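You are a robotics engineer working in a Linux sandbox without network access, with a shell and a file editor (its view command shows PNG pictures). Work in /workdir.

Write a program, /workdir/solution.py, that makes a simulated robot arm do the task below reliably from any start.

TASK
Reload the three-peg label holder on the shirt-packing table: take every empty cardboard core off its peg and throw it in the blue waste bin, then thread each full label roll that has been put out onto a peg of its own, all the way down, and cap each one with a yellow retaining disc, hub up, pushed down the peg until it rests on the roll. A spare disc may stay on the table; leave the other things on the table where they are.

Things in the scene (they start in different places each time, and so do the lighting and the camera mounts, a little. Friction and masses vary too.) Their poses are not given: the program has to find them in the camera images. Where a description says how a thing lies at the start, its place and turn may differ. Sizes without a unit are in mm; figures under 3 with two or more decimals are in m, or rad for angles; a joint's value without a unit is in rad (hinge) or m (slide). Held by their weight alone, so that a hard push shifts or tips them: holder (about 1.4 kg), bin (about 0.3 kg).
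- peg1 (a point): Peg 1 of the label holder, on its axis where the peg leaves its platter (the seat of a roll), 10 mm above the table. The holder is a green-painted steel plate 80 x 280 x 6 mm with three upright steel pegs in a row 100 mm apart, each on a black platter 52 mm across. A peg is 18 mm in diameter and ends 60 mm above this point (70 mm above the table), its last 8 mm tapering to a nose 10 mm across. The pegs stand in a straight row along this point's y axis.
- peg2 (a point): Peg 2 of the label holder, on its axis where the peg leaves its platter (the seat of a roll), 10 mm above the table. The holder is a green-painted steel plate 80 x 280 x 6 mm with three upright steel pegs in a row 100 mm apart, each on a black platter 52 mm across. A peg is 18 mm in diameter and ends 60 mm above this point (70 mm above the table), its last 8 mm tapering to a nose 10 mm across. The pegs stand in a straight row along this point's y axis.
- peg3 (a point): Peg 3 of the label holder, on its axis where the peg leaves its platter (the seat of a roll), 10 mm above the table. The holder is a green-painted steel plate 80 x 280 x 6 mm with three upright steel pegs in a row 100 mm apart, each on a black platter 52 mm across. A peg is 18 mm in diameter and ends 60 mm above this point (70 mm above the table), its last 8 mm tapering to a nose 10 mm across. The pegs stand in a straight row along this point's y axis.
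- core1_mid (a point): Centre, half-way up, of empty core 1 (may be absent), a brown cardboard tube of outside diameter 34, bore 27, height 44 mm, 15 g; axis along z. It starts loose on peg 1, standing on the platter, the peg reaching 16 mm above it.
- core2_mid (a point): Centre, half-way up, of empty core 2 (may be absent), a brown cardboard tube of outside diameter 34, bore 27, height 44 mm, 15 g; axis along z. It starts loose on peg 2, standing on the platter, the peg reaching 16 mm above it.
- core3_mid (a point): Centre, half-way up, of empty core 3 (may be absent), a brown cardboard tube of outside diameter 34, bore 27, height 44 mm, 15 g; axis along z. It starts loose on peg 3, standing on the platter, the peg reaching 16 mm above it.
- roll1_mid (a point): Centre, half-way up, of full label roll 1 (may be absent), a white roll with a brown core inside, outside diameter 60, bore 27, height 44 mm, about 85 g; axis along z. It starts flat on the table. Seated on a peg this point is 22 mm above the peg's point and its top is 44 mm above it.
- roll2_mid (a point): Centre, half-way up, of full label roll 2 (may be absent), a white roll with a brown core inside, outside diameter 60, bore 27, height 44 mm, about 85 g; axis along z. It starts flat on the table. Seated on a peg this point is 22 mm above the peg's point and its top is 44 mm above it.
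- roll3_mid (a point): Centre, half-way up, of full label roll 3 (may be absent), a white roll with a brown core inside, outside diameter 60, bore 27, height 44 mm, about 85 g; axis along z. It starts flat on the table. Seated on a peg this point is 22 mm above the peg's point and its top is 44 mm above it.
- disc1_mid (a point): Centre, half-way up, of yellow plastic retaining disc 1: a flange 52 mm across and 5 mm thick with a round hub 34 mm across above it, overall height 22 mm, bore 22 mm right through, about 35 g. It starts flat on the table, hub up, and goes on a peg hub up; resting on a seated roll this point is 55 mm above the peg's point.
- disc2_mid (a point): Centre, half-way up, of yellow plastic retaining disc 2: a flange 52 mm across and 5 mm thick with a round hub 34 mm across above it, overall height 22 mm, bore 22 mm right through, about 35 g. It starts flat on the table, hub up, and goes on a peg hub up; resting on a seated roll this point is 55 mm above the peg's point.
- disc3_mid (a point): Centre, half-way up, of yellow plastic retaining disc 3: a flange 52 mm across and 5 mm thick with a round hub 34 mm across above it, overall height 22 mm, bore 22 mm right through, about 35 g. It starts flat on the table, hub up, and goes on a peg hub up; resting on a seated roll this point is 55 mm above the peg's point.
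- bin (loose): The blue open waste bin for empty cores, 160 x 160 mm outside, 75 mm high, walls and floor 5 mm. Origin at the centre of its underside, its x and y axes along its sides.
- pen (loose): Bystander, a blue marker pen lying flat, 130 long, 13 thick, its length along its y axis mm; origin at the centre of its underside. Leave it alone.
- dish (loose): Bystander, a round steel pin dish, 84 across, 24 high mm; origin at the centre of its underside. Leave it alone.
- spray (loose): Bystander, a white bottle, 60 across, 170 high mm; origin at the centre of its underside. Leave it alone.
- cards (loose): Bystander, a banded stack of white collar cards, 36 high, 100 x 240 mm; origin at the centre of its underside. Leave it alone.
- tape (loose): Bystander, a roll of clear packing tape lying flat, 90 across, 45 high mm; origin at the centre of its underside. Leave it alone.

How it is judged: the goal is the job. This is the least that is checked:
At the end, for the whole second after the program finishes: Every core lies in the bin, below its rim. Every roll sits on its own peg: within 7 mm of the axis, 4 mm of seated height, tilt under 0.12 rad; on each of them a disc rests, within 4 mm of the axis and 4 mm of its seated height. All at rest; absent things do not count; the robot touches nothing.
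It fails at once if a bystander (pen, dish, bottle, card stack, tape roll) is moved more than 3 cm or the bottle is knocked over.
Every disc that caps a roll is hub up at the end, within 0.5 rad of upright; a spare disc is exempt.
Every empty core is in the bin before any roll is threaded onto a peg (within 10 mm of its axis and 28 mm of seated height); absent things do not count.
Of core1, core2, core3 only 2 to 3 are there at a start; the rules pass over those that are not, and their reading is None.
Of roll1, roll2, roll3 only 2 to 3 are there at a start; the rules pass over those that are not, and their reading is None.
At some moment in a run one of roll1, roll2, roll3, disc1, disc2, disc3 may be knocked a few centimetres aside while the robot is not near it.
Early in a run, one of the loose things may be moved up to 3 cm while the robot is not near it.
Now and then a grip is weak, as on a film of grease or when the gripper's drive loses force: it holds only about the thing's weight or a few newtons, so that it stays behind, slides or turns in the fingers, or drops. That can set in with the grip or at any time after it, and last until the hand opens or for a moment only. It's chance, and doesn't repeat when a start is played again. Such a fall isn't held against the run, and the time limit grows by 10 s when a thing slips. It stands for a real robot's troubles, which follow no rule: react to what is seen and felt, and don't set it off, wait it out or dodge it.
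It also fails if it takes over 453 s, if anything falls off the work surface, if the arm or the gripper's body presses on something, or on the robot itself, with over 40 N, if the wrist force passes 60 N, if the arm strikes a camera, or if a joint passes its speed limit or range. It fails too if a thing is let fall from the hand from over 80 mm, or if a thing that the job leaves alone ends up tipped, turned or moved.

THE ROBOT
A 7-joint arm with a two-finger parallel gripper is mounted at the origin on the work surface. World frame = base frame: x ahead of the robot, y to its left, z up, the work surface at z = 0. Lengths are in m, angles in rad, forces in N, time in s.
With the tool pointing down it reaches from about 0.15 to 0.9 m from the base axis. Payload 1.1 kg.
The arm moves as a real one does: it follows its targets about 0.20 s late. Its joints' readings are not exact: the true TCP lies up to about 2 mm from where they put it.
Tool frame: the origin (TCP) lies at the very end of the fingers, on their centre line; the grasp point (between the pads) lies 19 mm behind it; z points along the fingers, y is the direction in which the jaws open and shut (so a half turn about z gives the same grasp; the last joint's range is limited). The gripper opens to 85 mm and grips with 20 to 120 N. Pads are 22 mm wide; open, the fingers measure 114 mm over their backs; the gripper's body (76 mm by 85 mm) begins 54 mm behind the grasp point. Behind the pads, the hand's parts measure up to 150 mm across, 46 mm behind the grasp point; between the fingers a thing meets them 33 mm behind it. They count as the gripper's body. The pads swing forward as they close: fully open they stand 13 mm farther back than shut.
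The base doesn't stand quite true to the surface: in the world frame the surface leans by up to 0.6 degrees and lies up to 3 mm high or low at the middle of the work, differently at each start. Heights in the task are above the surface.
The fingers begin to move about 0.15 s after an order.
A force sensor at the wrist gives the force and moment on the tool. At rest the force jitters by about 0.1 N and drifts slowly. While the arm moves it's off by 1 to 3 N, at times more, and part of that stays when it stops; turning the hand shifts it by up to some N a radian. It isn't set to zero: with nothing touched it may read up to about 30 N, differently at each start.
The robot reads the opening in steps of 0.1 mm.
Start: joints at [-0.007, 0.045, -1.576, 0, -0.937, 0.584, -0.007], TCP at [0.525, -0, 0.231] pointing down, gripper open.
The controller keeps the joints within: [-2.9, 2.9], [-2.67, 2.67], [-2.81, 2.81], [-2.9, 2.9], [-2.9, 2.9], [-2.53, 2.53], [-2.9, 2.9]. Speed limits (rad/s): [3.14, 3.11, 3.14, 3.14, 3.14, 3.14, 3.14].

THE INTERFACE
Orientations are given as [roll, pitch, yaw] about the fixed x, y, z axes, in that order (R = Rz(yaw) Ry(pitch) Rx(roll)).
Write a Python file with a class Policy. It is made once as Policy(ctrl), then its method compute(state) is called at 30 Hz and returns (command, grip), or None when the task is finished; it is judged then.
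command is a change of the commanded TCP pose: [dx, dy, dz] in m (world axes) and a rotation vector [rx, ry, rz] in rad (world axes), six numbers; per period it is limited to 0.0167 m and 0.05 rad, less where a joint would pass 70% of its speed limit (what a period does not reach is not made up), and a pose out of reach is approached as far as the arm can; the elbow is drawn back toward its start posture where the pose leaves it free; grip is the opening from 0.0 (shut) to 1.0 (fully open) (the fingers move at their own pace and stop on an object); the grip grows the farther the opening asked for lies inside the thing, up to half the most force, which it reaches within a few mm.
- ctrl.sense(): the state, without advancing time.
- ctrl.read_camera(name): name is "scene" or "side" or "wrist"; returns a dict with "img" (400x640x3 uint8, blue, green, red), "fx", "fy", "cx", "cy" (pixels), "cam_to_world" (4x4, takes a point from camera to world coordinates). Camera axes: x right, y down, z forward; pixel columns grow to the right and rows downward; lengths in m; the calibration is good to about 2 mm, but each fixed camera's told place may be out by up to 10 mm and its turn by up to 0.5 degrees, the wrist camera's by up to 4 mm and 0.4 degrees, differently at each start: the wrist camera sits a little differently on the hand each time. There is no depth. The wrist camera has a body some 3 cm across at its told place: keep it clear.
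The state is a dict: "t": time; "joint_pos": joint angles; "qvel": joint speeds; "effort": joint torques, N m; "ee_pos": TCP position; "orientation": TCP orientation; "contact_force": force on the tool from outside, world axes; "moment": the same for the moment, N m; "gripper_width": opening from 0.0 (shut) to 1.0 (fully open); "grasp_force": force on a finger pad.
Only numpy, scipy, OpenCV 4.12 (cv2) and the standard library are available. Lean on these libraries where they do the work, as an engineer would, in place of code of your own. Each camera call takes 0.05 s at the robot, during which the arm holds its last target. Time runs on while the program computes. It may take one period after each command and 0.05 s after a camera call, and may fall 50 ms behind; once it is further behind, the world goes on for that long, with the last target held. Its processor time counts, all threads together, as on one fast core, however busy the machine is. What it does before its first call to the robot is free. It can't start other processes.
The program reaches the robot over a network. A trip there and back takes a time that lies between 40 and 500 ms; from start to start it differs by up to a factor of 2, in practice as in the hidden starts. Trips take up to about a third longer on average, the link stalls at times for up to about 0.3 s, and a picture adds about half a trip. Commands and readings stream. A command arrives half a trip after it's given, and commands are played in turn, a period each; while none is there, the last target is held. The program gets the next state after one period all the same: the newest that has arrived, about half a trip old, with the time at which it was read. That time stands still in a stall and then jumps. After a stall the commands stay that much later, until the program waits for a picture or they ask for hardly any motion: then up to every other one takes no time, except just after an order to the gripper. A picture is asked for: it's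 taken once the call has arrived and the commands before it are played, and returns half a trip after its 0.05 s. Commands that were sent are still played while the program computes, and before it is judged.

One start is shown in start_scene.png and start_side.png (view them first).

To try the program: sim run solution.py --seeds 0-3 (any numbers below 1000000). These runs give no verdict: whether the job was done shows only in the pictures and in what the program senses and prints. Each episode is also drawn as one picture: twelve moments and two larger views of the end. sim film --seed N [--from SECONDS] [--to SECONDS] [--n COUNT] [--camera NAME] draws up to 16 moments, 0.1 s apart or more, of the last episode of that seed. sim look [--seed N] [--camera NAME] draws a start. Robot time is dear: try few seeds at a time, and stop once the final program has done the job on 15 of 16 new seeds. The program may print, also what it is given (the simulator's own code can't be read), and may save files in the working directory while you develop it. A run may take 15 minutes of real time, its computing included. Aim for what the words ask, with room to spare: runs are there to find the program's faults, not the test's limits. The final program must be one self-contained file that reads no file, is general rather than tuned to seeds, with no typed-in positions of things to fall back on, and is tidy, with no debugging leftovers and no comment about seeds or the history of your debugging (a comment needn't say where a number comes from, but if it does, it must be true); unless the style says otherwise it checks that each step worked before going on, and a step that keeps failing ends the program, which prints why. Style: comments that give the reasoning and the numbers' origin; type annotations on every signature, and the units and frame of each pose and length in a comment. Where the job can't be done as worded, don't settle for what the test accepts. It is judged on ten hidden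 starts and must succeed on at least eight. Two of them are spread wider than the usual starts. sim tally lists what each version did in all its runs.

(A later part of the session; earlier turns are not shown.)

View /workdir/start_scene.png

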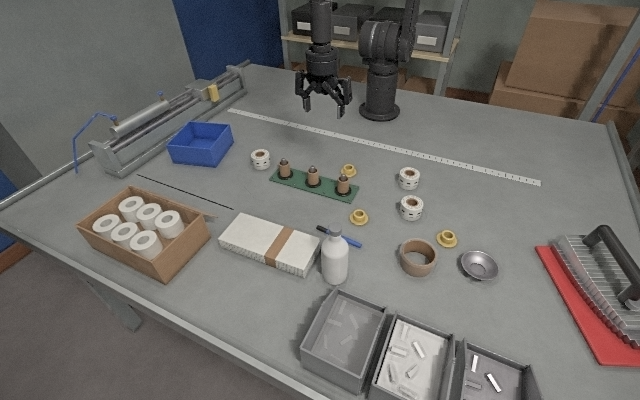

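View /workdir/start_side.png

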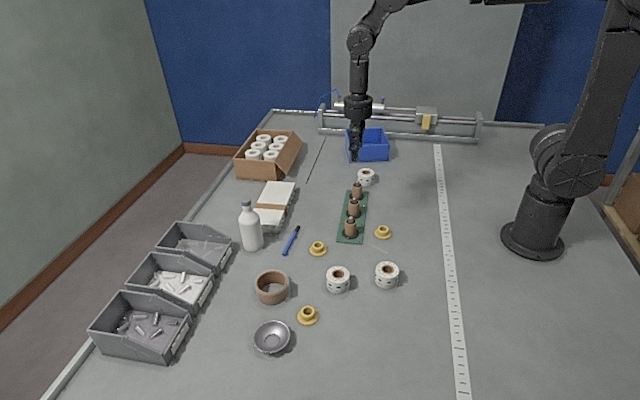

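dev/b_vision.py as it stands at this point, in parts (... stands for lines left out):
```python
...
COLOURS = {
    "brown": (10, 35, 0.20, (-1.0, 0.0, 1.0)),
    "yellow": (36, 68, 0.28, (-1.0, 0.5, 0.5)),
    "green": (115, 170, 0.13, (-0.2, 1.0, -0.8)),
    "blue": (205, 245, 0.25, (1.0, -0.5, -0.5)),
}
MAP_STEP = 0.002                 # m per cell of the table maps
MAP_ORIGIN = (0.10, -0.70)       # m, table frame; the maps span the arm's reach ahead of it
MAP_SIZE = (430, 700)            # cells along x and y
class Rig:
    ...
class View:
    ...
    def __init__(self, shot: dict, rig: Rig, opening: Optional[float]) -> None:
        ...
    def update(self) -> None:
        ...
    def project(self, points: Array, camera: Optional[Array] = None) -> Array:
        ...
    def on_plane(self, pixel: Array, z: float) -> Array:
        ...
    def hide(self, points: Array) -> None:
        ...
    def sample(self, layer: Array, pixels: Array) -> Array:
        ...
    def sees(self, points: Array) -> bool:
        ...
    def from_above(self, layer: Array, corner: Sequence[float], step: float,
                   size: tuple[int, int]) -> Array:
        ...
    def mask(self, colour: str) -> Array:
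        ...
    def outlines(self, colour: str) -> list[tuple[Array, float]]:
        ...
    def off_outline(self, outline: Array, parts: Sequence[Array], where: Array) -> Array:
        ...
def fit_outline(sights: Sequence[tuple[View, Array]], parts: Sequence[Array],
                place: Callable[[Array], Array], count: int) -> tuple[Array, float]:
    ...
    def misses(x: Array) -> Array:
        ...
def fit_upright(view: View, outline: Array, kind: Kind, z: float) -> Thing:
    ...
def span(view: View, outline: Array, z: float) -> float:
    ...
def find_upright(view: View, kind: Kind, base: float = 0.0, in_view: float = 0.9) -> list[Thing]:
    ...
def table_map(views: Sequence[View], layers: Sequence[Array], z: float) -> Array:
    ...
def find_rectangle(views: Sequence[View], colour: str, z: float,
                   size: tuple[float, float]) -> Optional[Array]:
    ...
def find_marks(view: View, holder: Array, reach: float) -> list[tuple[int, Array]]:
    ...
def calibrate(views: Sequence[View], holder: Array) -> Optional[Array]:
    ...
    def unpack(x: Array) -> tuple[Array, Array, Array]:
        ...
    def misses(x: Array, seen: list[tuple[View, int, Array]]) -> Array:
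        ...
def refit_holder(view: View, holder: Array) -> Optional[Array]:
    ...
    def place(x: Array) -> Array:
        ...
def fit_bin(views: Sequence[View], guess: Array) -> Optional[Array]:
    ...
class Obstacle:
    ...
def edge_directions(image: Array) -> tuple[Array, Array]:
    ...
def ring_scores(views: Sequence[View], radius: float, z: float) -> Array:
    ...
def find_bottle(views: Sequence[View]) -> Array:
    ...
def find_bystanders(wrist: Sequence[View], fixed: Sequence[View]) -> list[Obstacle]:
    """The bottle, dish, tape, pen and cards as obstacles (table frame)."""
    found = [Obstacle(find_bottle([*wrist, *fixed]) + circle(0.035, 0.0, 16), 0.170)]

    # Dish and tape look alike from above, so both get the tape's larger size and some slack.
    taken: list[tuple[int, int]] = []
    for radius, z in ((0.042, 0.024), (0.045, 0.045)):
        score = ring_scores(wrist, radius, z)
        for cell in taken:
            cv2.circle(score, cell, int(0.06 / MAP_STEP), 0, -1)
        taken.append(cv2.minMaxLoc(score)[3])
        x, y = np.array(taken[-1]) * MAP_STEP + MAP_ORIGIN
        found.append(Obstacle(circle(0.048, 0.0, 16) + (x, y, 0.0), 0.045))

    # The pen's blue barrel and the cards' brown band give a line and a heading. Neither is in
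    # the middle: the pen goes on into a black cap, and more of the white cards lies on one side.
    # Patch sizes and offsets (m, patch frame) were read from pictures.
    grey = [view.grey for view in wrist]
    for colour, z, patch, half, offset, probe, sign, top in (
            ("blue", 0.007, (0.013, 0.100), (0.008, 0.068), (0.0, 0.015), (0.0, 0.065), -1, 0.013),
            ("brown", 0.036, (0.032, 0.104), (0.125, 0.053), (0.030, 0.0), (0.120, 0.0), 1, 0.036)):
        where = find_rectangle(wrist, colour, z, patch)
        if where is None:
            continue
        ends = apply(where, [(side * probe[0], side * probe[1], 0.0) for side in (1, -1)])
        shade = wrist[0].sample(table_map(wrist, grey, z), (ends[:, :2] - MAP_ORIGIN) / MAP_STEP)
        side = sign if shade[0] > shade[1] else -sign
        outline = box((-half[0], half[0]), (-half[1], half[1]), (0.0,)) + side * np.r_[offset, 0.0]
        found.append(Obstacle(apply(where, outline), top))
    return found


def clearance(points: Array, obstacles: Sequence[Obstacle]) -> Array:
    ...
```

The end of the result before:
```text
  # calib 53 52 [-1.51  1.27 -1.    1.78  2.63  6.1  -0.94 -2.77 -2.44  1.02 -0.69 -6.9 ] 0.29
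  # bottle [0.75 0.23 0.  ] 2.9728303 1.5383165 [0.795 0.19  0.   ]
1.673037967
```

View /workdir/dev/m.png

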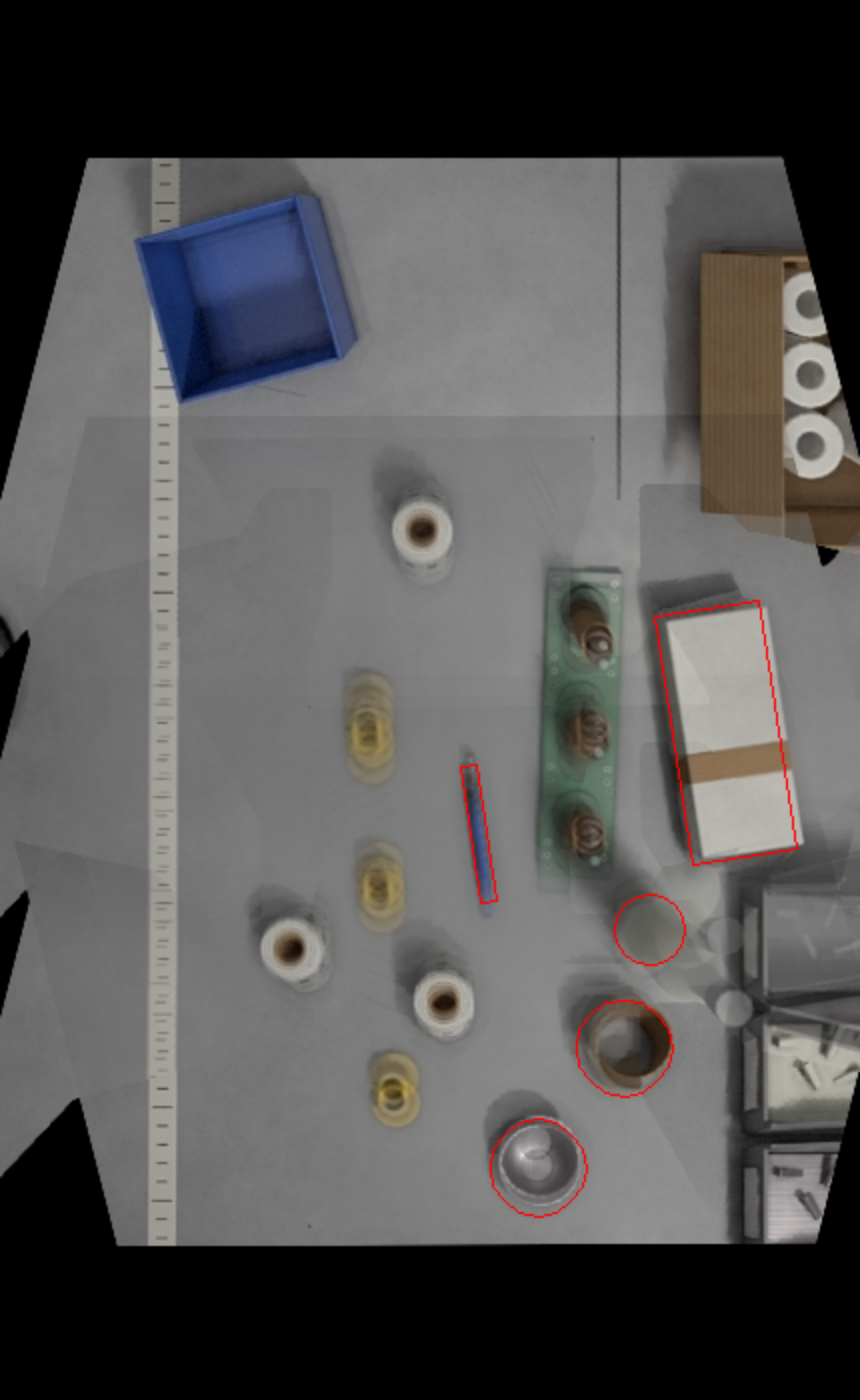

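```bash
cd /workdir; sed -i 's/(0.125, 0.053), (0.030, 0.0), (0.120, 0.0)/(0.125, 0.056), (0.038, 0.0), (0.120, 0.0)/' dev/b_vision.py
cat > dev/c_arm.py <<'E'
# ---------------------------------------------------------------- the arm
PERIOD = 1 / 30
ARM_LAG = 0.25    # s; the arm's 0.2 s and a little
FAST = 0.40       # m/s; the controller allows 0.5
TURN_RATE = 1.35  # rad/s; the controller allows 1.5
SQUEEZE = 0.005   # m that the opening asked for lies inside a held thing


class Setback(Exception):
    """A step did not work; the job looks again and retries."""


class Failure(Exception):
    """The job cannot go on."""


class Arm:
    """Smooth moves, the jaws and the cameras. Poses are the tool's, in the table frame."""

    def __init__(self, ctrl: Any, state: dict) -> None:
        self.ctrl, self.state = ctrl, state
        self.sent = self.reported()     # world frame: the sum of all commands so far
        self.opening = FULL_OPENING     # m, as last ordered
        self.waist: Optional[float] = None  # m; the width of the thing being carried
        self.trips: deque[float] = deque(maxlen=9)  # s; the latest network round trips
        self.rig = Rig(np.linalg.inv(self.sent) @ np.array(self.shoot("wrist")["cam_to_world"]))

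    def reported(self) -> Array:
        """The tool's pose in the world frame, as the robot last reported it."""
        turn = Rotation.from_euler("xyz", self.state["orientation"]).as_rotvec()
        return pose(self.state["ee_pos"], turn)

    @property
    def tool(self) -> Array:
        """Where the tool was last reported (table frame)."""
        return np.linalg.inv(self.rig.table) @ self.reported()

    @property
    def target(self) -> Array:
        """Where the tool has been told to be (table frame)."""
        return np.linalg.inv(self.rig.table) @ self.sent

    @property
    def width(self) -> float:
        """The measured opening (m)."""
        return float(self.state["gripper_width"]) * FULL_OPENING

    @property
    def force(self) -> Array:
        """The wrist sensor's reading (N, world axes); only its changes mean anything."""
        return np.array(self.state["contact_force"])

    def shoot(self, camera: str) -> dict:
        """Take a picture. The wait, a trip and a half plus 0.05 s, also times the network."""
        asked = self.ctrl.sense()["t"]
        shot = self.ctrl.read_camera(camera)
        self.state = self.ctrl.sense()
        self.trips.append(max(self.state["t"] - asked - 0.05, 0.06) / 1.3)
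        PIC(camera, shot, self.state)
        return shot

    def look(self) -> Steps:
        """Let the arm catch up and return a wrist view, which carries its own pose."""
        yield from self.wait(0.45)
        return View(self.shoot("wrist"), self.rig, self.width)

    def send(self, command: Array) -> Steps:
        """One period's command (m and rad, world axes), with a watch on what is carried."""
        yield command, self.opening / FULL_OPENING
        if self.waist is not None and self.width < self.waist - 0.8 * SQUEEZE:
            self.waist = None
            raise Setback("it slipped out of the fingers")

    def wait(self, seconds: float) -> Steps:
        """Hold still."""
        for _ in range(round(seconds / PERIOD)):
            yield from self.send(np.zeros(6))

    def catch_up(self) -> Steps:
        """Wait until the readings are from after the last command took effect."""
        due = self.state["t"] + float(np.median(self.trips)) + ARM_LAG
        while self.state["t"] < due:
            yield from self.wait(PERIOD)

    def settle(self) -> Steps:
        """Wait until the arm is at rest (joints under 0.01 rad/s), or for 1.5 s more at most."""
        yield from self.catch_up()
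        for _ in range(45):
            if np.abs(self.state["qvel"]).max() < 0.01:
                return
            yield from self.wait(PERIOD)

    def trim(self) -> Steps:
        """Come to rest in free air and take that pose as the commanded one.

        The arm rests a fraction of a millimetre off its target; the next move makes that good.
        """
        yield from self.settle()
        DBG("trim", ((self.reported() - self.sent)[:3, 3] * 1e3).round(2))
        self.sent = self.reported()

    def glide(self, goal: Array, speed: float = FAST,
              stop: Optional[Callable[[], bool]] = None) -> Steps:
        """Go straight to goal (table frame) at up to speed (m/s); True if stop() cut it short."""
        start, end = self.sent, self.rig.table @ goal
        shift = end[:3, 3] - start[:3, 3]
        # The heading turns the way that keeps the last joint in range, even past half a turn.
        spin = wrist_angle(end) - wrist_angle(start)
        turn = bearing(end) - bearing(start) - spin
        unturned = pose((0, 0, 0), -turn * UP) @ end
        lean = Rotation.from_matrix(unturned[:3, :3] @ start[:3, :3].T).as_rotvec()
        # A smoothstep peaks at 1.5 times its mean speed and at 6 d / T^2, held here to 1.2 m/s^2;
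        # the last joint stays under the 2.2 rad/s at which the controller would clip.
        distance, angle = np.linalg.norm(shift), np.hypot(turn, np.linalg.norm(lean))
        duration = max(1.5 * distance / speed, np.sqrt(6 * distance / 1.2), 1.5 * abs(spin) / 1.7,
                       1.5 * angle / TURN_RATE, np.sqrt(6 * angle / 5.0), PERIOD)
        u = np.linspace(0, 1, int(np.ceil(duration / PERIOD)) + 1)[1:]
        for s in u * u * (3 - 2 * u):
            now = pose((0, 0, 0), s * turn * UP) @ pose((0, 0, 0), s * lean) @ start
            now[:3, 3] = start[:3, 3] + s * shift
            step = Rotation.from_matrix(now[:3, :3] @ self.sent[:3, :3].T).as_rotvec()
            command, self.sent = np.r_[now[:3, 3] - self.sent[:3, 3], step], now
            yield from self.send(command)
            if stop is not None and stop():
                return True
        return False

    def jaws(self, opening: float) -> Steps:
        """Order an opening (m) and wait until the fingers have stopped, there or on something."""
        self.opening = opening
        yield from self.catch_up()
        since, width = self.state["t"], self.width
        while abs(self.width - opening) > 0.001 and self.state["t"] < since + 0.2:
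            yield from self.wait(PERIOD)
            if abs(self.width - width) > 0.0003:
                since, width = self.state["t"], self.width


def bearing(tool: Array) -> float:
    """Direction (rad) from the robot's base to a tool pose."""
    return float(np.arctan2(tool[1, 3], tool[0, 3]))


def wrist_angle(tool: Array) -> float:
    """About what the last joint reads (rad) at a downward tool pose: bearing less heading."""
    heading = np.arctan2(tool[0, 1], -tool[1, 1])
    return float((bearing(tool) - heading + np.pi) % (2 * np.pi) - np.pi)


E
cat > dev/d_job.py <<'E'
# ---------------------------------------------------------------- the job
CLEAR_Z = 0.092   # m; clears everything but the bottle, the tallest being a capped peg at 76 mm
HIGH_Z = 0.195    # m; clears the bottle too
HOVER_Z = 0.110   # m; TCP height for a close look
# Survey poses, TCP x, y, z (m, table frame) and yaw. Their pictures overlap and cover the arm's
# reach to 0.58 m either side; looking from opposite headings also exposes the camera's offset.
SURVEY = [(0.55, -0.44, 0.38, -np.pi / 2), (0.55, -0.17, 0.38, -np.pi / 2),
          (0.55, 0.11, 0.38, -np.pi / 2), (0.55, 0.44, 0.38, np.pi / 2),
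          (0.55, 0.17, 0.38, np.pi / 2)]
PLAY = 0.016      # m that the jaws open beyond a thing to go around it
BLOCKED = 12.0    # N; well above the 3 N the sensor is off by in motion
TRIES = 4         # setbacks in a row that end the job


class Job:
    """What is known of the table, and the steps of the task. All in the table frame."""

    def __init__(self, ctrl: Any, state: dict) -> None:
        self.arm = Arm(ctrl, state)
        self.holder = np.eye(4)
        self.bin = np.eye(4)
        self.calibrated = False
        self.threading = False             # set once every core is known to be in the bin
        self.pegs = ["bare"] * 3           # each "bare", "core", "roll" or "capped"
        self.loose: list[Thing] = []       # what lies on the table
        self.binned: list[Array] = []      # m; where the cores lie in the bin
        self.bystanders: list[Obstacle] = []

    def say(self, text: str) -> None:
        """Print a line of the run's log."""
        print(f"{self.arm.state['t']:6.1f} s  {text}")

    def peg(self, index: int) -> Array:
        """A peg's foot (m, table frame)."""
        return apply(self.holder, (0.0, PEG_Y[index], 0.0))

    # ------------------------------------------------------------ planning
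    def obstacles(self, spare: Optional[Array] = None) -> list[Obstacle]:
        """Everything on the table, but for the thing or peg at spare (m, table frame)."""
        plate = box((-PLATE_HALF[0], PLATE_HALF[0]), (-PLATE_HALF[1], PLATE_HALF[1]), (0.0,))
        rim = box((-BIN_HALF, BIN_HALF), (-BIN_HALF, BIN_HALF), (0.0,))
        bodies = [apply(t.pose, cylinder(t.kind.radius, -t.kind.half, t.kind.half)) for t in self.loose]
        bodies += [self.peg(i) + cylinder(0.034, 0.0, 0.076) for i in range(3)]
        return [*self.bystanders, Obstacle(apply(self.holder, plate), SEAT),
                Obstacle(apply(self.bin, rim), BIN_TOP),
                *(Obstacle(body, body[:, 2].max()) for body in bodies
                  if spare is None or gap(body.mean(0), spare) > 0.015)]

    def best_pose(self, point: Array, opening: float) -> Array:
        """The upright tool pose with its TCP at point (m) that leaves the hand most room.

        Room beyond 15 mm is worth nothing more; among equals the jaws lie along the row of pegs,
        which saves turning. The last joint keeps 0.3 rad from its limit.
        """
        yaws = np.arctan2(point[1], point[0]) + np.linspace(-2.6, 2.6, 53)
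        hand = hand_points(opening)
        room = clearance(np.array([apply(tool_pose(point, yaw), hand) for yaw in yaws]),
                         self.obstacles(spare=point))
        best = np.argmax(np.minimum(room, 0.015) - 0.002 * np.abs(yaws - yaw_of(self.holder)))
        DBG("yaw", round(yaws[best], 2), "room", round(room[best] * 1e3, 1))
        return tool_pose(point, yaws[best])

    def travel(self, goal: Array, hang: float = 0.0) -> Steps:
        """Go up, across and down to goal, with a load that hangs this far (m) below the TCP."""
        arm, start = self.arm, self.arm.target
        heights = [max(p[2, 3], CLEAR_Z + hang) for p in (start, goal)]
        hand = np.r_[hand_points(FULL_OPENING), circle(0.030, hang, 8)]
        ends = np.array([(*p[:2, 3], z, bearing(p) - wrist_angle(p)) for p, z in zip((start, goal), heights)])
        sweep = np.array([apply(tool_pose(way[:3], way[3]), hand) for way in np.linspace(*ends, 25)])
        room = clearance(sweep, [o for o in self.bystanders if o.top > CLEAR_Z])
        if room.min() < min(0.020, room[0] - 0.002, room[-1] - 0.002):
            heights = [max(z, HIGH_Z + hang) for z in heights]
        for waypoint in (raised(start, heights[0]), raised(goal, heights[1]), goal):
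            if not np.allclose(waypoint, arm.target, atol=1e-5):
                yield from arm.glide(waypoint)

    # ------------------------------------------------------------ looking
    def survey(self) -> Steps:
        """Look over the whole table and rebuild what is known of it."""
        arm, views = self.arm, []
        arm.opening = FULL_OPENING
        yield from arm.glide(raised(arm.target, max(arm.target[2, 3], HIGH_Z)))
        for *position, yaw in SURVEY:
            yield from arm.glide(tool_pose(position, yaw))
            views.append((yield from arm.look()))
            if len(views) == 1:  # the arm is now well to one side and hides little
                fixed = [View(arm.shoot(name), arm.rig, None) for name in ("scene", "side")]
        holder = find_rectangle(views, "green", PLATE_TOP, (2 * PLATE_HALF[0], 2 * PLATE_HALF[1]))
        if holder is None:
            raise Setback("the holder is not to be seen")
        close = []
        for turn in (0.0,) if self.calibrated else (np.pi / 2, 0.0):
            yield from arm.glide(tool_pose(holder[:3, 3] + HIGH_Z * UP, yaw_of(holder) + turn))
            close.append((yield from arm.look()))
        holder = refit_holder(close[-1], holder) if self.calibrated else calibrate(views + close, holder)
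        if holder is None:
            raise Setback("the holder's screws and pegs are not where its plate puts them")
        self.holder, self.calibrated = holder, True

        guess = find_rectangle(views, "blue", BIN_TOP / 2, (0.18, 0.18))
        self.bin = None if guess is None else fit_bin(views, guess)
        if self.bin is None:
            raise Failure("the bin is not to be seen")
        self.bystanders = find_bystanders(views, fixed)
        self.pegs = [self.read_peg(close[-1], i) for i in range(3)]
        self.loose = self.find_loose(views)
        self.say(f"pegs: {', '.join(self.pegs)}; on the table: "
                 + (", ".join(t.kind.name for t in self.loose) or "nothing"))
        DBG([(t.kind.name, (t.pos * 1e3).round().tolist(), round(t.misfit, 2)) for t in self.loose])

    def find_loose(self, views: Sequence[View]) -> list[Thing]:
        """The rolls and discs that stand on the table, each from the view that fits it best."""
        seen = [thing for view in views for kind in (ROLL, DISC) for thing in find_upright(view, kind)]
        found: list[Thing] = []
        for thing in sorted(seen, key=lambda t: t.misfit):
            x, y, _ = np.abs(apply(np.linalg.inv(self.holder), thing.pos))
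            x2, y2, _ = np.abs(apply(np.linalg.inv(self.bin), thing.pos))
            if (thing.misfit < 0.7 and (x > PLATE_HALF[0] + 0.01 or y > PLATE_HALF[1] + 0.01)
                    and max(x2, y2) > BIN_HALF
                    and all(gap(thing.pos, other.pos) > 0.04 for other in found)):
                found.append(thing)
        return found

    def read_peg(self, view: View, index: int) -> str:
        """What a close view shows on a peg."""
        foot = self.peg(index)
        top = SEAT + 2 * ROLL.half
        if not self.threading:
            # A core's rim is looked for on the side away from the camera: on the near side the
            # brass collar at the peg's foot shows in the same place.
            rim = np.concatenate([circle(r, top) for r in np.arange(0.010, 0.022, 0.001)])
            rim = rim[rim[:, :2] @ (foot - view.camera[:3, 3])[:2] > 0]
            share = view.sample(view.mask("brown"), view.project(foot + rim)).mean()
            DBG("peg", index, "brown", round(float(share), 2))
            return "core" if share > 0.08 else "bare"
        for name, kind, base, off_axis in (("capped", DISC, top, 0.004), ("roll", ROLL, SEAT, 0.007)):
            for thing in find_upright(view, kind, base, in_view=0.6):
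                if gap(thing.pos, foot) < 0.03:
                    DBG("peg", index, kind.name, ((thing.pos - foot) * 1e3).round(1), round(thing.misfit, 2))
                if gap(thing.pos, foot) < off_axis and thing.misfit < 1.2:
                    return name
        return "bare"

    def look_at_peg(self, index: int) -> Steps:
        """From a hover over a peg, refresh the holder's pose and what is on that peg."""
        view = yield from self.arm.look()
        holder = refit_holder(view, self.holder)
        if holder is not None:
            self.holder = holder
        self.pegs[index] = self.read_peg(view, index)

    def held(self, view: View, kind: Kind, expected: Array) -> Optional[Array]:
        """The pose (tool frame) of the thing in the fingers, given where it should be."""
        where = view.tool @ expected
        outlines = [o for o, _ in view.outlines(kind.colour)
                    if np.median(np.abs(view.off_outline(o, kind.parts, where))) < 40]
        if not outlines:
            DBG("held none")
            return None
        found, misfit = fit_outline(
            [(view, np.concatenate(outlines))], kind.parts,
            lambda d: view.tool @ pose(expected[:3, 3] + d[:3] / 1e3, (0, d[3] / 30, 0)) @ pose(-expected[:3, 3]) @ expected, 4)
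        found = np.linalg.inv(view.tool) @ found
        DBG("held", kind.name, len(outlines), ((found - expected)[:3, 3] * 1e3).round(1), "tilt", round(found[0, 2], 3), round(misfit, 2))
        return found

    # ------------------------------------------------------------ handling
    def descend(self, goal: Array, speed: float) -> Steps:
        """Go down to goal at up to speed (m/s), backing off if something is in the way."""
        arm = self.arm
        start, rest = arm.target, arm.force

        def blocked() -> bool:
            return bool(np.linalg.norm(arm.force - rest) > BLOCKED)

        if not (yield from arm.glide(goal, speed, blocked)):
            yield from arm.catch_up()
        if blocked():
            yield from arm.glide(start)
            raise Setback("something is in the way")

    def grip(self, kind: Kind, grasp: Array) -> Steps:
        """From a hover, go down to the grasp pose and close on a thing; returns its tool-frame pose."""
        arm = self.arm
        yield from arm.trim()
        yield from arm.glide(raised(grasp, arm.target[2, 3]))
        yield from self.descend(grasp, 0.15)
        yield from arm.jaws(kind.waist - SQUEEZE)
        DBG("grip", kind.name, round(arm.width * 1e3, 1), round(arm.state["grasp_force"], 1), ((arm.tool - grasp)[:3, 3] * 1e3).round(1))
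        if abs(arm.width - kind.waist) > 0.003:
            raise Setback(f"the jaws closed to {arm.width * 1e3:.0f} mm, which is not a {kind.name}")
        arm.waist = arm.width
        expected = np.diag([1.0, -1.0, -1.0, 1.0]) @ pose(-kind.grip_z * UP)
        self.held(View(arm.shoot("wrist"), arm.rig, arm.width), kind, expected)
        return expected

    def let_go(self, kind: Kind) -> Steps:
        """Open the jaws and rise to a hover."""
        arm = self.arm
        arm.waist = None
        yield from arm.jaws(kind.waist + PLAY)
        yield from arm.glide(raised(arm.target, HOVER_Z))

    def discard_core(self, index: int) -> Steps:
        """Take the core off a peg and stand it in the bin."""
        arm = self.arm
        height = (SEAT + CORE.half + CORE.grip_z) * UP
        grasp = self.best_pose(self.peg(index) + height, CORE.waist + PLAY)
        arm.opening = CORE.waist + PLAY
        yield from self.travel(raised(grasp, HOVER_Z))
        yield from self.look_at_peg(index)
        if self.pegs[index] != "core":
            raise Setback(f"no core on peg {index + 1} after all")
        in_hand = yield from self.grip(CORE, tool_pose(self.peg(index) + height, yaw_of(grasp)))
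        hang = CORE.half + CORE.grip_z
        self.pegs[index] = "bare"

        yaw = (yaw_of(self.bin) + np.pi / 4) % (np.pi / 2) - np.pi / 4
        ahead = np.array([np.cos(yaw), np.sin(yaw), 0.0])
        yield from self.travel(tool_pose(self.bin[:3, 3] + 0.02 * ahead + 0.16 * UP, yaw), hang)
        view = yield from arm.look()
        self.held(view, CORE, in_hand)
        view.hide(apply(view.tool @ in_hand, CORE.parts[0]))
        found = fit_bin([view], self.bin)
        if found is None:
            raise Setback("the bin is not where it was")
        self.bin = found
        spots = [self.bin[:3, 3] + x * ahead for x in (0.044, 0.0, -0.044)]
        spot = max(spots, key=lambda s: min([0.04] + [gap(s, core) for core in self.binned]))
        release = tool_pose(spot + (BIN_WALL + hang + 0.008) * UP, yaw)
        yield from arm.glide(raised(release, BIN_TOP + hang + 0.02))
        yield from self.descend(release, 0.15)
        yield from self.let_go(CORE)
        self.binned.append(spot)
        self.say(f"core from peg {index + 1} is in the bin")

    def pick(self, thing: Thing) -> Steps:
        """Take a roll or a disc from the table; returns its pose in the tool frame."""
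        arm, kind = self.arm, thing.kind
        arm.opening = kind.waist + PLAY
        for _ in range(3):
            grasp = self.best_pose(thing.pos + kind.grip_z * UP, arm.opening)
            yield from self.travel(raised(grasp, HOVER_Z))
            view = yield from arm.look()
            seen = [t for t in find_upright(view, kind, in_view=0.5) if t.misfit < 1.5]
            found = min(seen, key=lambda t: gap(t.pos, thing.pos), default=None)
            if found is None or gap(found.pos, thing.pos) > 0.08:
                raise Setback(f"the {kind.name} is not where it was")
            moved, thing.pose = gap(found.pos, thing.pos), found.pose
            DBG("pick", kind.name, round(moved * 1e3, 1), round(found.misfit, 2))
            if moved < 0.006:
                break
            self.say(f"the {kind.name} has moved by {moved * 1e3:.0f} mm")
        in_hand = yield from self.grip(kind, tool_pose(thing.pos + kind.grip_z * UP, yaw_of(grasp)))
        self.loose.remove(thing)
        return in_hand

    def thread(self, thing: Thing, index: int) -> Steps:
        """Put a roll on a bare peg, or a disc on the roll there."""
        arm, kind = self.arm, thing.kind
        base, result = (SEAT, "roll") if kind is ROLL else (SEAT + 2 * ROLL.half, "capped")
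        hang = kind.half + kind.grip_z
        in_hand = yield from self.pick(thing)
        seated = self.best_pose(self.peg(index) + (base + hang) * UP, kind.waist + PLAY)
        yield from self.travel(raised(seated, CLEAR_Z + hang), hang)
        view = yield from arm.look()
        self.held(view, kind, in_hand)
        view.hide(apply(view.tool @ in_hand, cylinder(kind.radius, -kind.half, kind.half)))
        holder = refit_holder(view, self.holder)
        if holder is not None:
            self.holder = holder
        seated = tool_pose(self.peg(index) + (base + hang) * UP, yaw_of(seated))
        yield from arm.trim()
        yield from arm.glide(raised(seated, PEG_TOP + hang + 0.005))
        yield from arm.catch_up()
        rest = arm.force
        yield from self.descend(raised(seated, PEG_TOP + hang - 0.003), 0.02)
        yield from self.descend(raised(seated, base + hang + 0.002), 0.06)
        for depth in (0.0, 0.001, 0.002, 0.003):
            yield from arm.glide(raised(seated, base + hang - depth), 0.01)
            yield from arm.catch_up()
            DBG("seat", depth, ((arm.tool - seated)[:3, 3] * 1e3).round(2), (arm.force - rest).round(1))
            if (arm.force - rest)[2] > 4.0:
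                break
        yield from self.let_go(kind)
        yield from self.look_at_peg(index)
        if self.pegs[index] != result:
            raise Setback(f"the {kind.name} does not sit right on peg {index + 1}")
        self.say(f"{kind.name} is on peg {index + 1}")

    # ------------------------------------------------------------ the whole task
    def next_step(self) -> Optional[Steps]:
        """The next thing to do, given what is known; None when all is done."""
        if not self.threading:
            return self.discard_core(self.pegs.index("core")) if "core" in self.pegs else self.begin()
        for kind, state in ((ROLL, "bare"), (DISC, "roll")):
            free = [i for i in range(3) if self.pegs[i] == state]
            things = [t for t in self.loose if t.kind is kind]
            if free and things:
                return self.thread(*min(((t, i) for t in things for i in free),
                                        key=lambda pair: gap(pair[0].pos, self.peg(pair[1]))))
        return None

    def begin(self) -> Steps:
        """Check that no core is left out of the bin."""
        yield from self.survey()
        self.threading = "core" not in self.pegs

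    def run(self) -> Steps:
        """Do the task, looking afresh after each setback."""
        step, setbacks = self.survey(), 0
        while step is not None:
            try:
                yield from step
                step = self.next_step()
            except Setback as reason:
                self.say(f"setback: {reason}")
                setbacks += 1
                if setbacks == TRIES:
                    raise Failure(f"{TRIES} setbacks in a row") from reason
                self.arm.waist = None
                yield from self.arm.jaws(min(self.arm.width + PLAY, FULL_OPENING))
                step = self.survey()
        self.say("done")


class Policy:
    """Plays the job one control period at a time."""

    def __init__(self, ctrl: Any) -> None:
        self.job = Job(ctrl, ctrl.sense())
        self.steps = self.job.run()

    def compute(self, state: dict) -> Optional[tuple[Array, float]]:
        """The next (command, grip), or None when the job is done or given up."""
        self.job.arm.state = state
        try:
            return next(self.steps, None)
        except Failure as reason:
            self.job.say(f"giving up: {reason}")
            return None
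E
cat > dev/z_hook.py <<'E'

import pickle, traceback
_P=[];_L=[]
def DBG(*a): print('         #',*a)
def PIC(n,d,st): _P.append((n,d,dict(st)))
_Base=Policy
class Policy(_Base):
    def __init__(s,ctrl):
        _L.append((dict(ctrl.sense()),None,None)); super().__init__(ctrl)
    def compute(s,state):
        _L.append((dict(state),s.job.arm.sent.copy(),s.job.arm.opening))
        try: r=super().compute(state)
        except Exception: print(traceback.format_exc()); r=None
        if r is None:
            n='/workdir/dev/log/%s_%05d.pkl'%(TAG,int(abs(_P[0][1]['img'][::7,::7].astype(int).sum()))%100000); print(n)
            rig=s.job.arm.rig
            pickle.dump((_L,_P,(rig.mount_error,rig.table,s.job.holder,s.job.bin)),open(n,'wb'))
        return r
E
mkdir -p dev/log; cat > dev/mk.sh <<'E'
cd /workdir/dev; (cat a_head.py b_vision.py c_arm.py d_job.py; echo "TAG='$1'"; cat z_hook.py $2) > run.py
E
sh dev/mk.sh a; time sim run dev/run.py --seeds 1,2
```

```text
seed 1: ran (170.46 s, 3.15 s of it while the program computed)
  peaks (forces smoothed over 0.04 s; joint_speed as a share of its limit): {'wrist_N': 40.65, 'joint_speed': 0.46}
  printed:
             # calib 50 49 [ 2.15 -1.51 -0.99 -0.06 -0.27  7.14 -0.81 -3.8  -3.   -0.63 -0.37  0.65] 0.3
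             # bin 1 [ 0.4943 -0.3951] 0.219 1.2
             # bottle [0.75  0.225 0.   ] 2.1293528 1.5409889 [0.525 0.035 0.   ]
             # peg 0 brown 0.3
             # peg 1 brown 0.0
             # peg 2 brown 0.3
      20.3 s  pegs: core, bare, core; on the table: roll, roll, roll, disc, disc, disc
             # [('roll', [524.0, 400.0, 22.0], 0.1), ('roll', [420.0, -55.0, 22.0], 0.14), ('roll', [515.0, 285.0, 22.0], 0.16), ('disc', [388.0, 317.0, 11.0], 0.2), ('disc', [413.0, 157.0, 11.0], 0.22), ('disc', [389.0, -181.0, 11.0], 0.24)]
             # yaw -0.6 room 16.1
             # refit 5 5 [-0.11 -0.64 -0.15] 0.24
             # peg 0 brown 0.33
             # trim [ 0.46 -0.06  0.7 ]
             # grip core 31.9 57.7 [ 0.2 -0.2  0.3]
             # held core 1 [-1.5 -0.   1.9] tilt 0.03 0.27
             # held core 1 [-3.6 -0.4  4.8] tilt 0.003 0.26
             # bin 1 [ 0.4929 -0.3993] 0.221 1.33
      33.0 s  core from peg 1 is in the bin
             # yaw 0.95 room 17.6
             # refit 4 4 [-0.3   0.49  0.08] 0.42
             # peg 2 brown 0.3
             # trim [-0.23  0.02  0.11]
             # grip core 31.5 57.8 [0.4 0.2 0.1]
             # held core 1 [-3.2 -0.8  2.8] tilt -0.002 0.48
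             # held core 1 [-4.5 -0.7  4.3] tilt -0.006 0.27
             # bin 1 [ 0.4897 -0.3997] 0.208 1.34
      45.5 s  core from peg 3 is in the bin
             # refit 10 10 [-0.62  0.14  0.26] 0.28
             # bin 1 [ 0.4943 -0.395 ] 0.218 1.33
             # bottle [0.75  0.225 0.   ] 2.1669807 1.3420793 [0.52 0.1  0.  ]
             # peg 0 brown 0.0
             # peg 1 brown 0.0
             # peg 2 brown 0.0
      63.8 s  pegs: bare, bare, bare; on the table: roll, roll, roll, disc, disc, disc
             # [('roll', [524.0, 400.0, 22.0], 0.13), ('roll', [420.0, -55.0, 22.0], 0.14), ('roll', [515.0, 285.0, 22.0], 0.16), ('disc', [374.0, 220.0, 11.0], 0.19), ('disc', [389.0, -181.0, 11.0], 0.23), ('disc', [388.0, 317.0, 11.0], 0.23)]
             # yaw 0.17 room 31.4
             # pick roll 1.8 0.28
             # trim [ 0.16 -0.03 -0.13]
             # grip roll 58.0 56.2 [0.5 0.1 0.5]
             # held roll 1 [ 0.1  0.  -1.9] tilt 0.021 0.3
             # yaw -0.63 room 17.7
             # held roll 1 [ 0.2  0.1 -1.6] tilt 0.014 0.29
             # refit 5 5 [-0.28 -0.45 -0.08] 0.25
             # trim [-0.13  0.08 -0.01]
             # seat 0.0 [ 0.12 -0.08  0.06] [-0.1 -0.2  0.1]
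             # seat 0.001 [ 0.24 -0.11 -0.33] [-1.3 -0.1  7.1]
             # refit 7 7 [-0.02  0.05 -0.02] 0.35
             # peg 1 roll [ 0.7  0.  32. ] 0.26
      81.7 s  roll is on peg 2
             # yaw 0.21 room 18.7
             # pick roll 1.8 0.35
             # trim [0.12 0.04 0.03]
             # grip roll 57.0 64.9 [0.7 0.5 0.4]
             # held roll 1 [ 0.5  0.1 -2.4] tilt 0.021 0.33
             # yaw 0.95 room 17.1
             # held roll 1 [ 0.8  0.1 -2.6] tilt 0.019 0.31
             # refit 3 3 [0.16 0.16 0.22] 0.22
             # trim [-0.28 -0.12 -0.02]
             # seat 0.0 [0.23 0.18 0.03] [-0.5 -0.6 -0.1]
             # seat 0.001 [ 0.4  -0.03 -0.2 ] [-1.5 -0.9  7.7]
             # peg 2 roll [ 0.6 -0.1 32. ] 0.32
      99.3 s  roll is on peg 3
             # yaw 0.15 room 100.0
             # pick roll 4.4 0.23
             # trim [0.27 0.03 0.01]
             # grip roll 58.4 57.9 [0.7 0.3 0.6]
             # held roll 1 [-0.1  0.  -1.6] tilt 0.018 0.31
             # yaw -0.6 room 15.5
             # held roll 1 [-0.1  0.  -1.3] tilt 0.016 0.31
             # refit 3 3 [ 0.11 -0.44 -0.31] 0.08
             # trim [ 0.03  0.12 -0.02]
             # seat 0.0 [-0.06 -0.12  0.06] [-0.2  0.  -0. ]
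             # seat 0.001 [-0.13 -0.11 -1.01] [-0.1 -0.1  1.1]
             # seat 0.002 [-0.03 -0.14 -1.12] [-2.   0.9  8.9]
             # refit 5 5 [-0.03  0.12 -0.01] 0.22
             # peg 0 roll [ 0.7 -0.2 32. ] 0.21
     118.3 s  roll is on peg 1
             # yaw 0.16 room 100.0
             # pick disc 2.8 0.72
             # trim [-0.16 -0.23  0.01]
             # grip disc 31.8 57.0 [0.6 0.  0.4]
             # held disc 1 [ 0.  -0.1 -2. ] tilt -0.102 0.28
             # yaw 0.2 room 20.2
             # held disc 1 [ 0.4  0.  -1.9] tilt -0.03 0.45
             # refit 4 4 [0.08 0.3  0.18] 0.47
             # trim [0.16 0.34 0.01]
             # seat 0.0 [-0.02 -0.16  0.02] [-0.8 -0.2  0.2]
             # seat 0.001 [-0.11 -0.26 -1.  ] [-0.9  0.1  0.1]
             # seat 0.002 [ 0.04 -0.32 -1.2 ] [-2.7  0.2  7.7]
             # refit 6 6 [ 0.05  0.04 -0.09] 0.27
             # peg 0 disc [ 0.3 -0.5 65. ] 0.37
     134.6 s  disc is on peg 1
             # yaw 0.13 room 24.0
             # pick disc 3.2 0.92
             # trim [ 0.07 -0.11 -0.04]
             # grip disc 31.4 74.9 [1.2 0.1 1.1]
             # held disc 1 [ 0.6 -0.  -2.5] tilt -0.106 0.28
             # yaw 0.15 room 20.5
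             # held disc 1 [ 0.7  0.1 -2.2] tilt -0.034 0.44
             # refit 4 4 [-0.22 -0.16  0.14] 0.23
             # trim [-0.13 -0.11  0.03]
             # seat 0.0 [-0.04 -0.    0.11] [-0.6  0.1  0.6]
             # seat 0.001 [ 0.01  0.02 -0.87] [-1.1  0.2  2.7]
             # seat 0.002 [ 0.08  0.06 -0.92] [-2.9  0.8 11.8]
             # refit 5 5 [-0.03  0.07 -0.  ] 0.32
             # peg 2 disc [ 0.4  1.  65. ] 0.5
     151.4 s  disc is on peg 3
             # yaw 0.19 room 100.0
             # pick disc 1.6 0.88
             # trim [ 0.24 -0.23  0.02]
             # grip disc 32.4 62.9 [0.7 1.  1.3]
             # held disc 1 [ 0.8  0.1 -2.1] tilt -0.092 0.28
             # yaw 0.17 room 20.4
             # held disc 1 [ 1.   0.  -1.9] tilt -0.037 0.44
             # refit 6 5 [0.06 0.14 0.02] 0.93
             # trim [-0.22  0.32 -0.01]
             # seat 0.0 [ 0.   -0.05 -0.  ] [-0.3  0.3  0.1]
             # seat 0.001 [-0.02  0.02 -1.04] [-0.5 -0.2  0.4]
             # seat 0.002 [ 0.24 -0.21 -1.44] [-0.8  0.3  4.8]
             # refit 9 7 [0.05 0.1  0.06] 1.26
             # peg 1 disc [ 1.3 -0.1 65. ] 0.35
     168.7 s  disc is on peg 2
     168.7 s  done
    /workdir/dev/log/a_25805.pkl
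seed 2: ran (233.43 s, 3.93 s of it while the program computed)
  peaks (forces smoothed over 0.04 s; joint_speed as a share of its limit): {'wrist_N': 37.77, 'joint_speed': 0.42}
  printed:
             # calib 50 50 [-1.18 -1.91 -3.83 -1.09 -2.7   1.73 -1.55  1.12 -0.14 -0.06 -0.21  0.54] 0.25
             # bin 1 [ 0.4648 -0.3961] 1.222 1.39
             # bottle [0.78  0.195 0.   ] 2.60425 1.3825142 [0.46 0.06 0.  ]
             # peg 0 brown 0.38
             # peg 1 brown 0.0
             # peg 2 brown 0.29
      22.5 s  pegs: core, bare, core; on the table: roll, roll, roll, disc, disc, disc
             # [('roll', [449.0, -159.0, 22.0], 0.11), ('roll', [457.0, 60.0, 22.0], 0.12), ('roll', [421.0, -41.0, 22.0], 0.17), ('disc', [486.0, 500.0, 11.0], 0.22), ('disc', [547.0, 349.0, 11.0], 0.26), ('disc', [416.0, 324.0, 11.0], 0.27)]
             # yaw -0.19 room -1.5
             # refit 8 8 [ 0.01 -0.16  0.1 ] 0.3
             # peg 0 brown 0.35
             # trim [ 0.53 -0.11  0.7 ]
             # grip core 31.6 57.9 [ 0.3 -0.2  0.3]
             # held core 1 [ 1.3  0.1 -4.2] tilt 0.096 0.42
             # held core 1 [-3.1 -0.3  1.8] tilt 0.025 0.25
             # bin 1 [ 0.4641 -0.397 ] 1.223 1.5
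      36.0 s  core from peg 1 is in the bin
             # yaw -0.97 room 16.3
             # refit 7 7 [-0.2  -0.24 -0.09] 0.24
             # peg 2 brown 0.36
             # trim [-0.11 -0.17 -0.01]
             # grip core 32.4 1.8 [ 0.   0.3 -0.2]
             # held core 1 [ 0.5  0.1 -0.9] tilt 0.03 0.33
             # held none
             # bin 1 [ 0.4633 -0.3969] 1.229 1.92
      50.2 s  core from peg 3 is in the bin
             # refit 10 10 [-0.27  0.13  0.29] 0.15
             # bin 1 [ 0.4647 -0.3959] 1.218 1.39
             # bottle [0.78  0.195 0.   ] 2.6402638 1.4570394 [0.46 0.06 0.  ]
             # peg 0 brown 0.0
             # peg 1 brown 0.0
             # peg 2 brown 0.41
      69.9 s  pegs: bare, bare, core; on the table: roll, roll, roll, disc, disc, disc
             # [('roll', [458.0, 57.0, 22.0], 0.09), ('roll', [449.0, -159.0, 22.0], 0.12), ('roll', [421.0, -41.0, 22.0], 0.13), ('disc', [416.0, 324.0, 11.0], 0.22), ('disc', [549.0, 344.0, 11.0], 0.32), ('disc', [459.0, 528.0, 11.0], 0.47)]
             # yaw -0.17 room -1.5
             # refit 8 8 [-0.21 -0.29  0.01] 0.32
             # peg 2 brown 0.39
             # trim [ 0.46  0.33 -0.03]
             # grip core 31.0 58.4 [0.1 0.  0.3]
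             # held core 1 [-0.  -0.3 -1.1] tilt 0.053 0.42
             # held core 1 [-3.9 -0.6  3.9] tilt -0.007 0.23
             # bin 1 [ 0.4634 -0.3969] 1.229 2.07
      83.7 s  core from peg 3 is in the bin
             # refit 11 11 [-0.48  0.5   0.32] 0.22
             # bin 1 [ 0.4647 -0.3959] 1.22 1.36
             # bottle [0.78  0.195 0.   ] 2.663136 1.4613478 [0.46 0.06 0.  ]
             # peg 0 brown 0.0
             # peg 1 brown 0.0
             # peg 2 brown 0.0
     103.6 s  pegs: bare, bare, bare; on the table: roll, roll, roll, disc, disc, disc
             # [('roll', [421.0, -41.0, 22.0], 0.09), ('roll', [458.0, 57.0, 22.0], 0.11), ('roll', [449.0, -158.0, 22.0], 0.12), ('disc', [416.0, 325.0, 11.0], 0.27), ('disc', [547.0, 349.0, 11.0], 0.3), ('disc', [459.0, 528.0, 11.0], 0.46)]
             # yaw -0.24 room 25.4
             # pick roll 1.1 0.17
             # trim [-0.49 -0.05  0.02]
             # grip roll 57.8 56.0 [ 0.4 -0.3  0.5]
             # held roll 1 [ 0.1 -0.1 -0.8] tilt 0.005 0.27
             # yaw 0.57 room 15.5
             # held roll 1 [-0.1 -0.2 -0.1] tilt 0.006 0.29
             # refit 6 6 [-0.24  0.06 -0.01] 0.31
             # trim [-0.07  0.03 -0.04]
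             # seat 0.0 [ 0.13 -0.21  1.33] [-1.9 -0.8  7.3]
             # refit 8 8 [ 0.03  0.   -0.01] 0.33
             # peg 1 roll [-0.2 -0.2 32. ] 0.2
     123.6 s  roll is on peg 2
             # yaw -0.18 room 15.2
             # pick roll 1.8 0.2
             # trim [-0.23 -0.08 -0.02]
             # grip roll 57.3 56.9 [ 0.8 -0.   0.5]
             # held roll 1 [ 0.  -0.1 -1.7] tilt 0.007 0.3
             # yaw -0.97 room 15.5
             # held roll 1 [-0.2 -0.2 -1.2] tilt 0.007 0.29
             # refit 5 5 [-0.04 -0.53 -0.04] 0.23
             # trim [0.34 0.03 0.12]
             # seat 0.0 [-0.16 -0.18  0.47] [-1.6 -0.9  3.8]
             # seat 0.001 [-0.16 -0.2   0.38] [-3.9 -0.9 13.4]
             # refit 6 6 [ 0.09  0.15 -0.08] 0.36
             # peg 2 roll [-0.1  0.3 32. ] 0.26
     143.5 s  roll is on peg 3
             # yaw -0.2 room 100.0
             # pick roll 1.0 0.2
             # trim [-0.26  0.08 -0.1 ]
             # grip roll 58.1 55.8 [ 0.6 -0.3  0.5]
             # held roll 1 [-0.7 -0.2 -0.5] tilt 0.007 0.29
             # yaw -0.99 room 17.1
             # held roll 1 [-0.9 -0.2  0.2] tilt 0.006 0.28
             # refit 3 3 [ 0.15 -0.13  0.02] 0.08
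             # trim [ 0.37 -0.1   0.13]
             # seat 0.0 [-0.4  -0.06  0.16] [-1.1 -1.3  1.8]
             # seat 0.001 [-0.24 -0.11  0.05] [-2.7  0.8 12.8]
             # refit 4 4 [ 0.21  0.01 -0.05] 0.41
             # peg 0 roll [-0.   0.2 32. ] 0.2
     163.5 s  roll is on peg 1
             # yaw -0.23 room 55.1
             # pick disc 3.5 0.96
             # trim [-0.05 -0.12 -0.07]
             # grip disc 31.4 58.3 [0.5 0.3 0.3]
             # held disc 1 [ 0.7 -0.2 -3.4] tilt -0.14 0.33
             # yaw -0.17 room 20.3
             # held disc 1 [ 0.7 -0.3 -3.1] tilt -0.104 0.4
             # refit 4 4 [-0.43  0.04  0.19] 0.15
             # trim [-0.06  0.25  0.  ]
             # seat 0.0 [-0.1  -0.28 -0.  ] [-0.1  0.2 -0.3]
             # seat 0.001 [-0.07 -0.25 -1.05] [-0.2  0.4 -0.8]
             # seat 0.002 [ 0.06 -0.24 -1.75] [-0.9  0.3  1.7]
             # seat 0.003 [ 0.09 -0.24 -1.84] [-2.9 -0.1 10. ]
             # refit 5 5 [0.01 0.04 0.05] 0.21
             # peg 2 disc [ 0.7 -0.  65. ] 0.57
     186.0 s  disc is on peg 3
             # yaw -0.24 room 100.0
             # pick disc 1.7 0.86
             # trim [ 0.   -0.15 -0.02]
             # grip disc 31.6 57.4 [0.2 0.2 0.3]
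             # held disc 1 [ 0.7 -0.3 -2.8] tilt -0.134 0.31
             # yaw -0.23 room 20.3
             # held disc 1 [ 0.8 -0.3 -2.8] tilt -0.14 0.39
             # refit 7 6 [ 0.    0.15 -0.03] 1.06
             # trim [-0.07 -0.03 -0.03]
             # seat 0.0 [0.01 0.15 0.03] [-0.3 -0.   0.6]
             # seat 0.001 [ 0.03  0.18 -0.99] [-0.1  0.1  0.8]
             # seat 0.002 [-0.04  0.13 -1.98] [-0.6  0.3  1.8]
             # seat 0.003 [ 0.06  0.14 -1.98] [-1.9  1.4  8.3]
             # refit 9 8 [0.07 0.16 0.08] 0.75
             # peg 1 disc [ 1.1 -0.1 65. ] 0.44
     207.7 s  disc is on peg 2
             # yaw -0.24 room 100.0
             # pick disc 1.6 0.95
             # trim [0.04 0.05 0.02]
             # grip disc 31.7 61.3 [0.6 0.6 0.7]
             # held disc 1 [ 0.7 -0.2 -3.1] tilt -0.099 0.36
             # yaw -0.19 room 20.4
             # held disc 1 [ 0.7 -0.4 -3.1] tilt -0.119 0.35
             # refit 3 3 [-0.04  0.26 -0.53] 0.87
             # trim [ 0.01 -0.04  0.01]
             # seat 0.0 [-0.12 -0.05 -0.  ] [-0.2  0.5 -0.1]
             # seat 0.001 [-0.03  0.1  -1.06] [-0.3  0.5  0. ]
             # seat 0.002 [ 0.02  0.1  -2.02] [0.6 0.5 0.1]
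             # seat 0.003 [-0.    0.14 -3.  ] [0.1 0.2 0. ]
             # refit 6 5 [ 0.12 -0.28  0.36] 0.67
             # peg 0 disc [ 0.9  0.7 65. ] 0.42
     231.5 s  disc is on peg 1
     231.5 s  done
    /workdir/dev/log/a_55145.pkl
seed 1 drawn, picture: /workdir/pics/film_6_1.png
seed 2 drawn, picture: /workdir/pics/film_6_2.png
2 run

real	8m56.774s
user	0m0.036s
sys	0m0.015s
```

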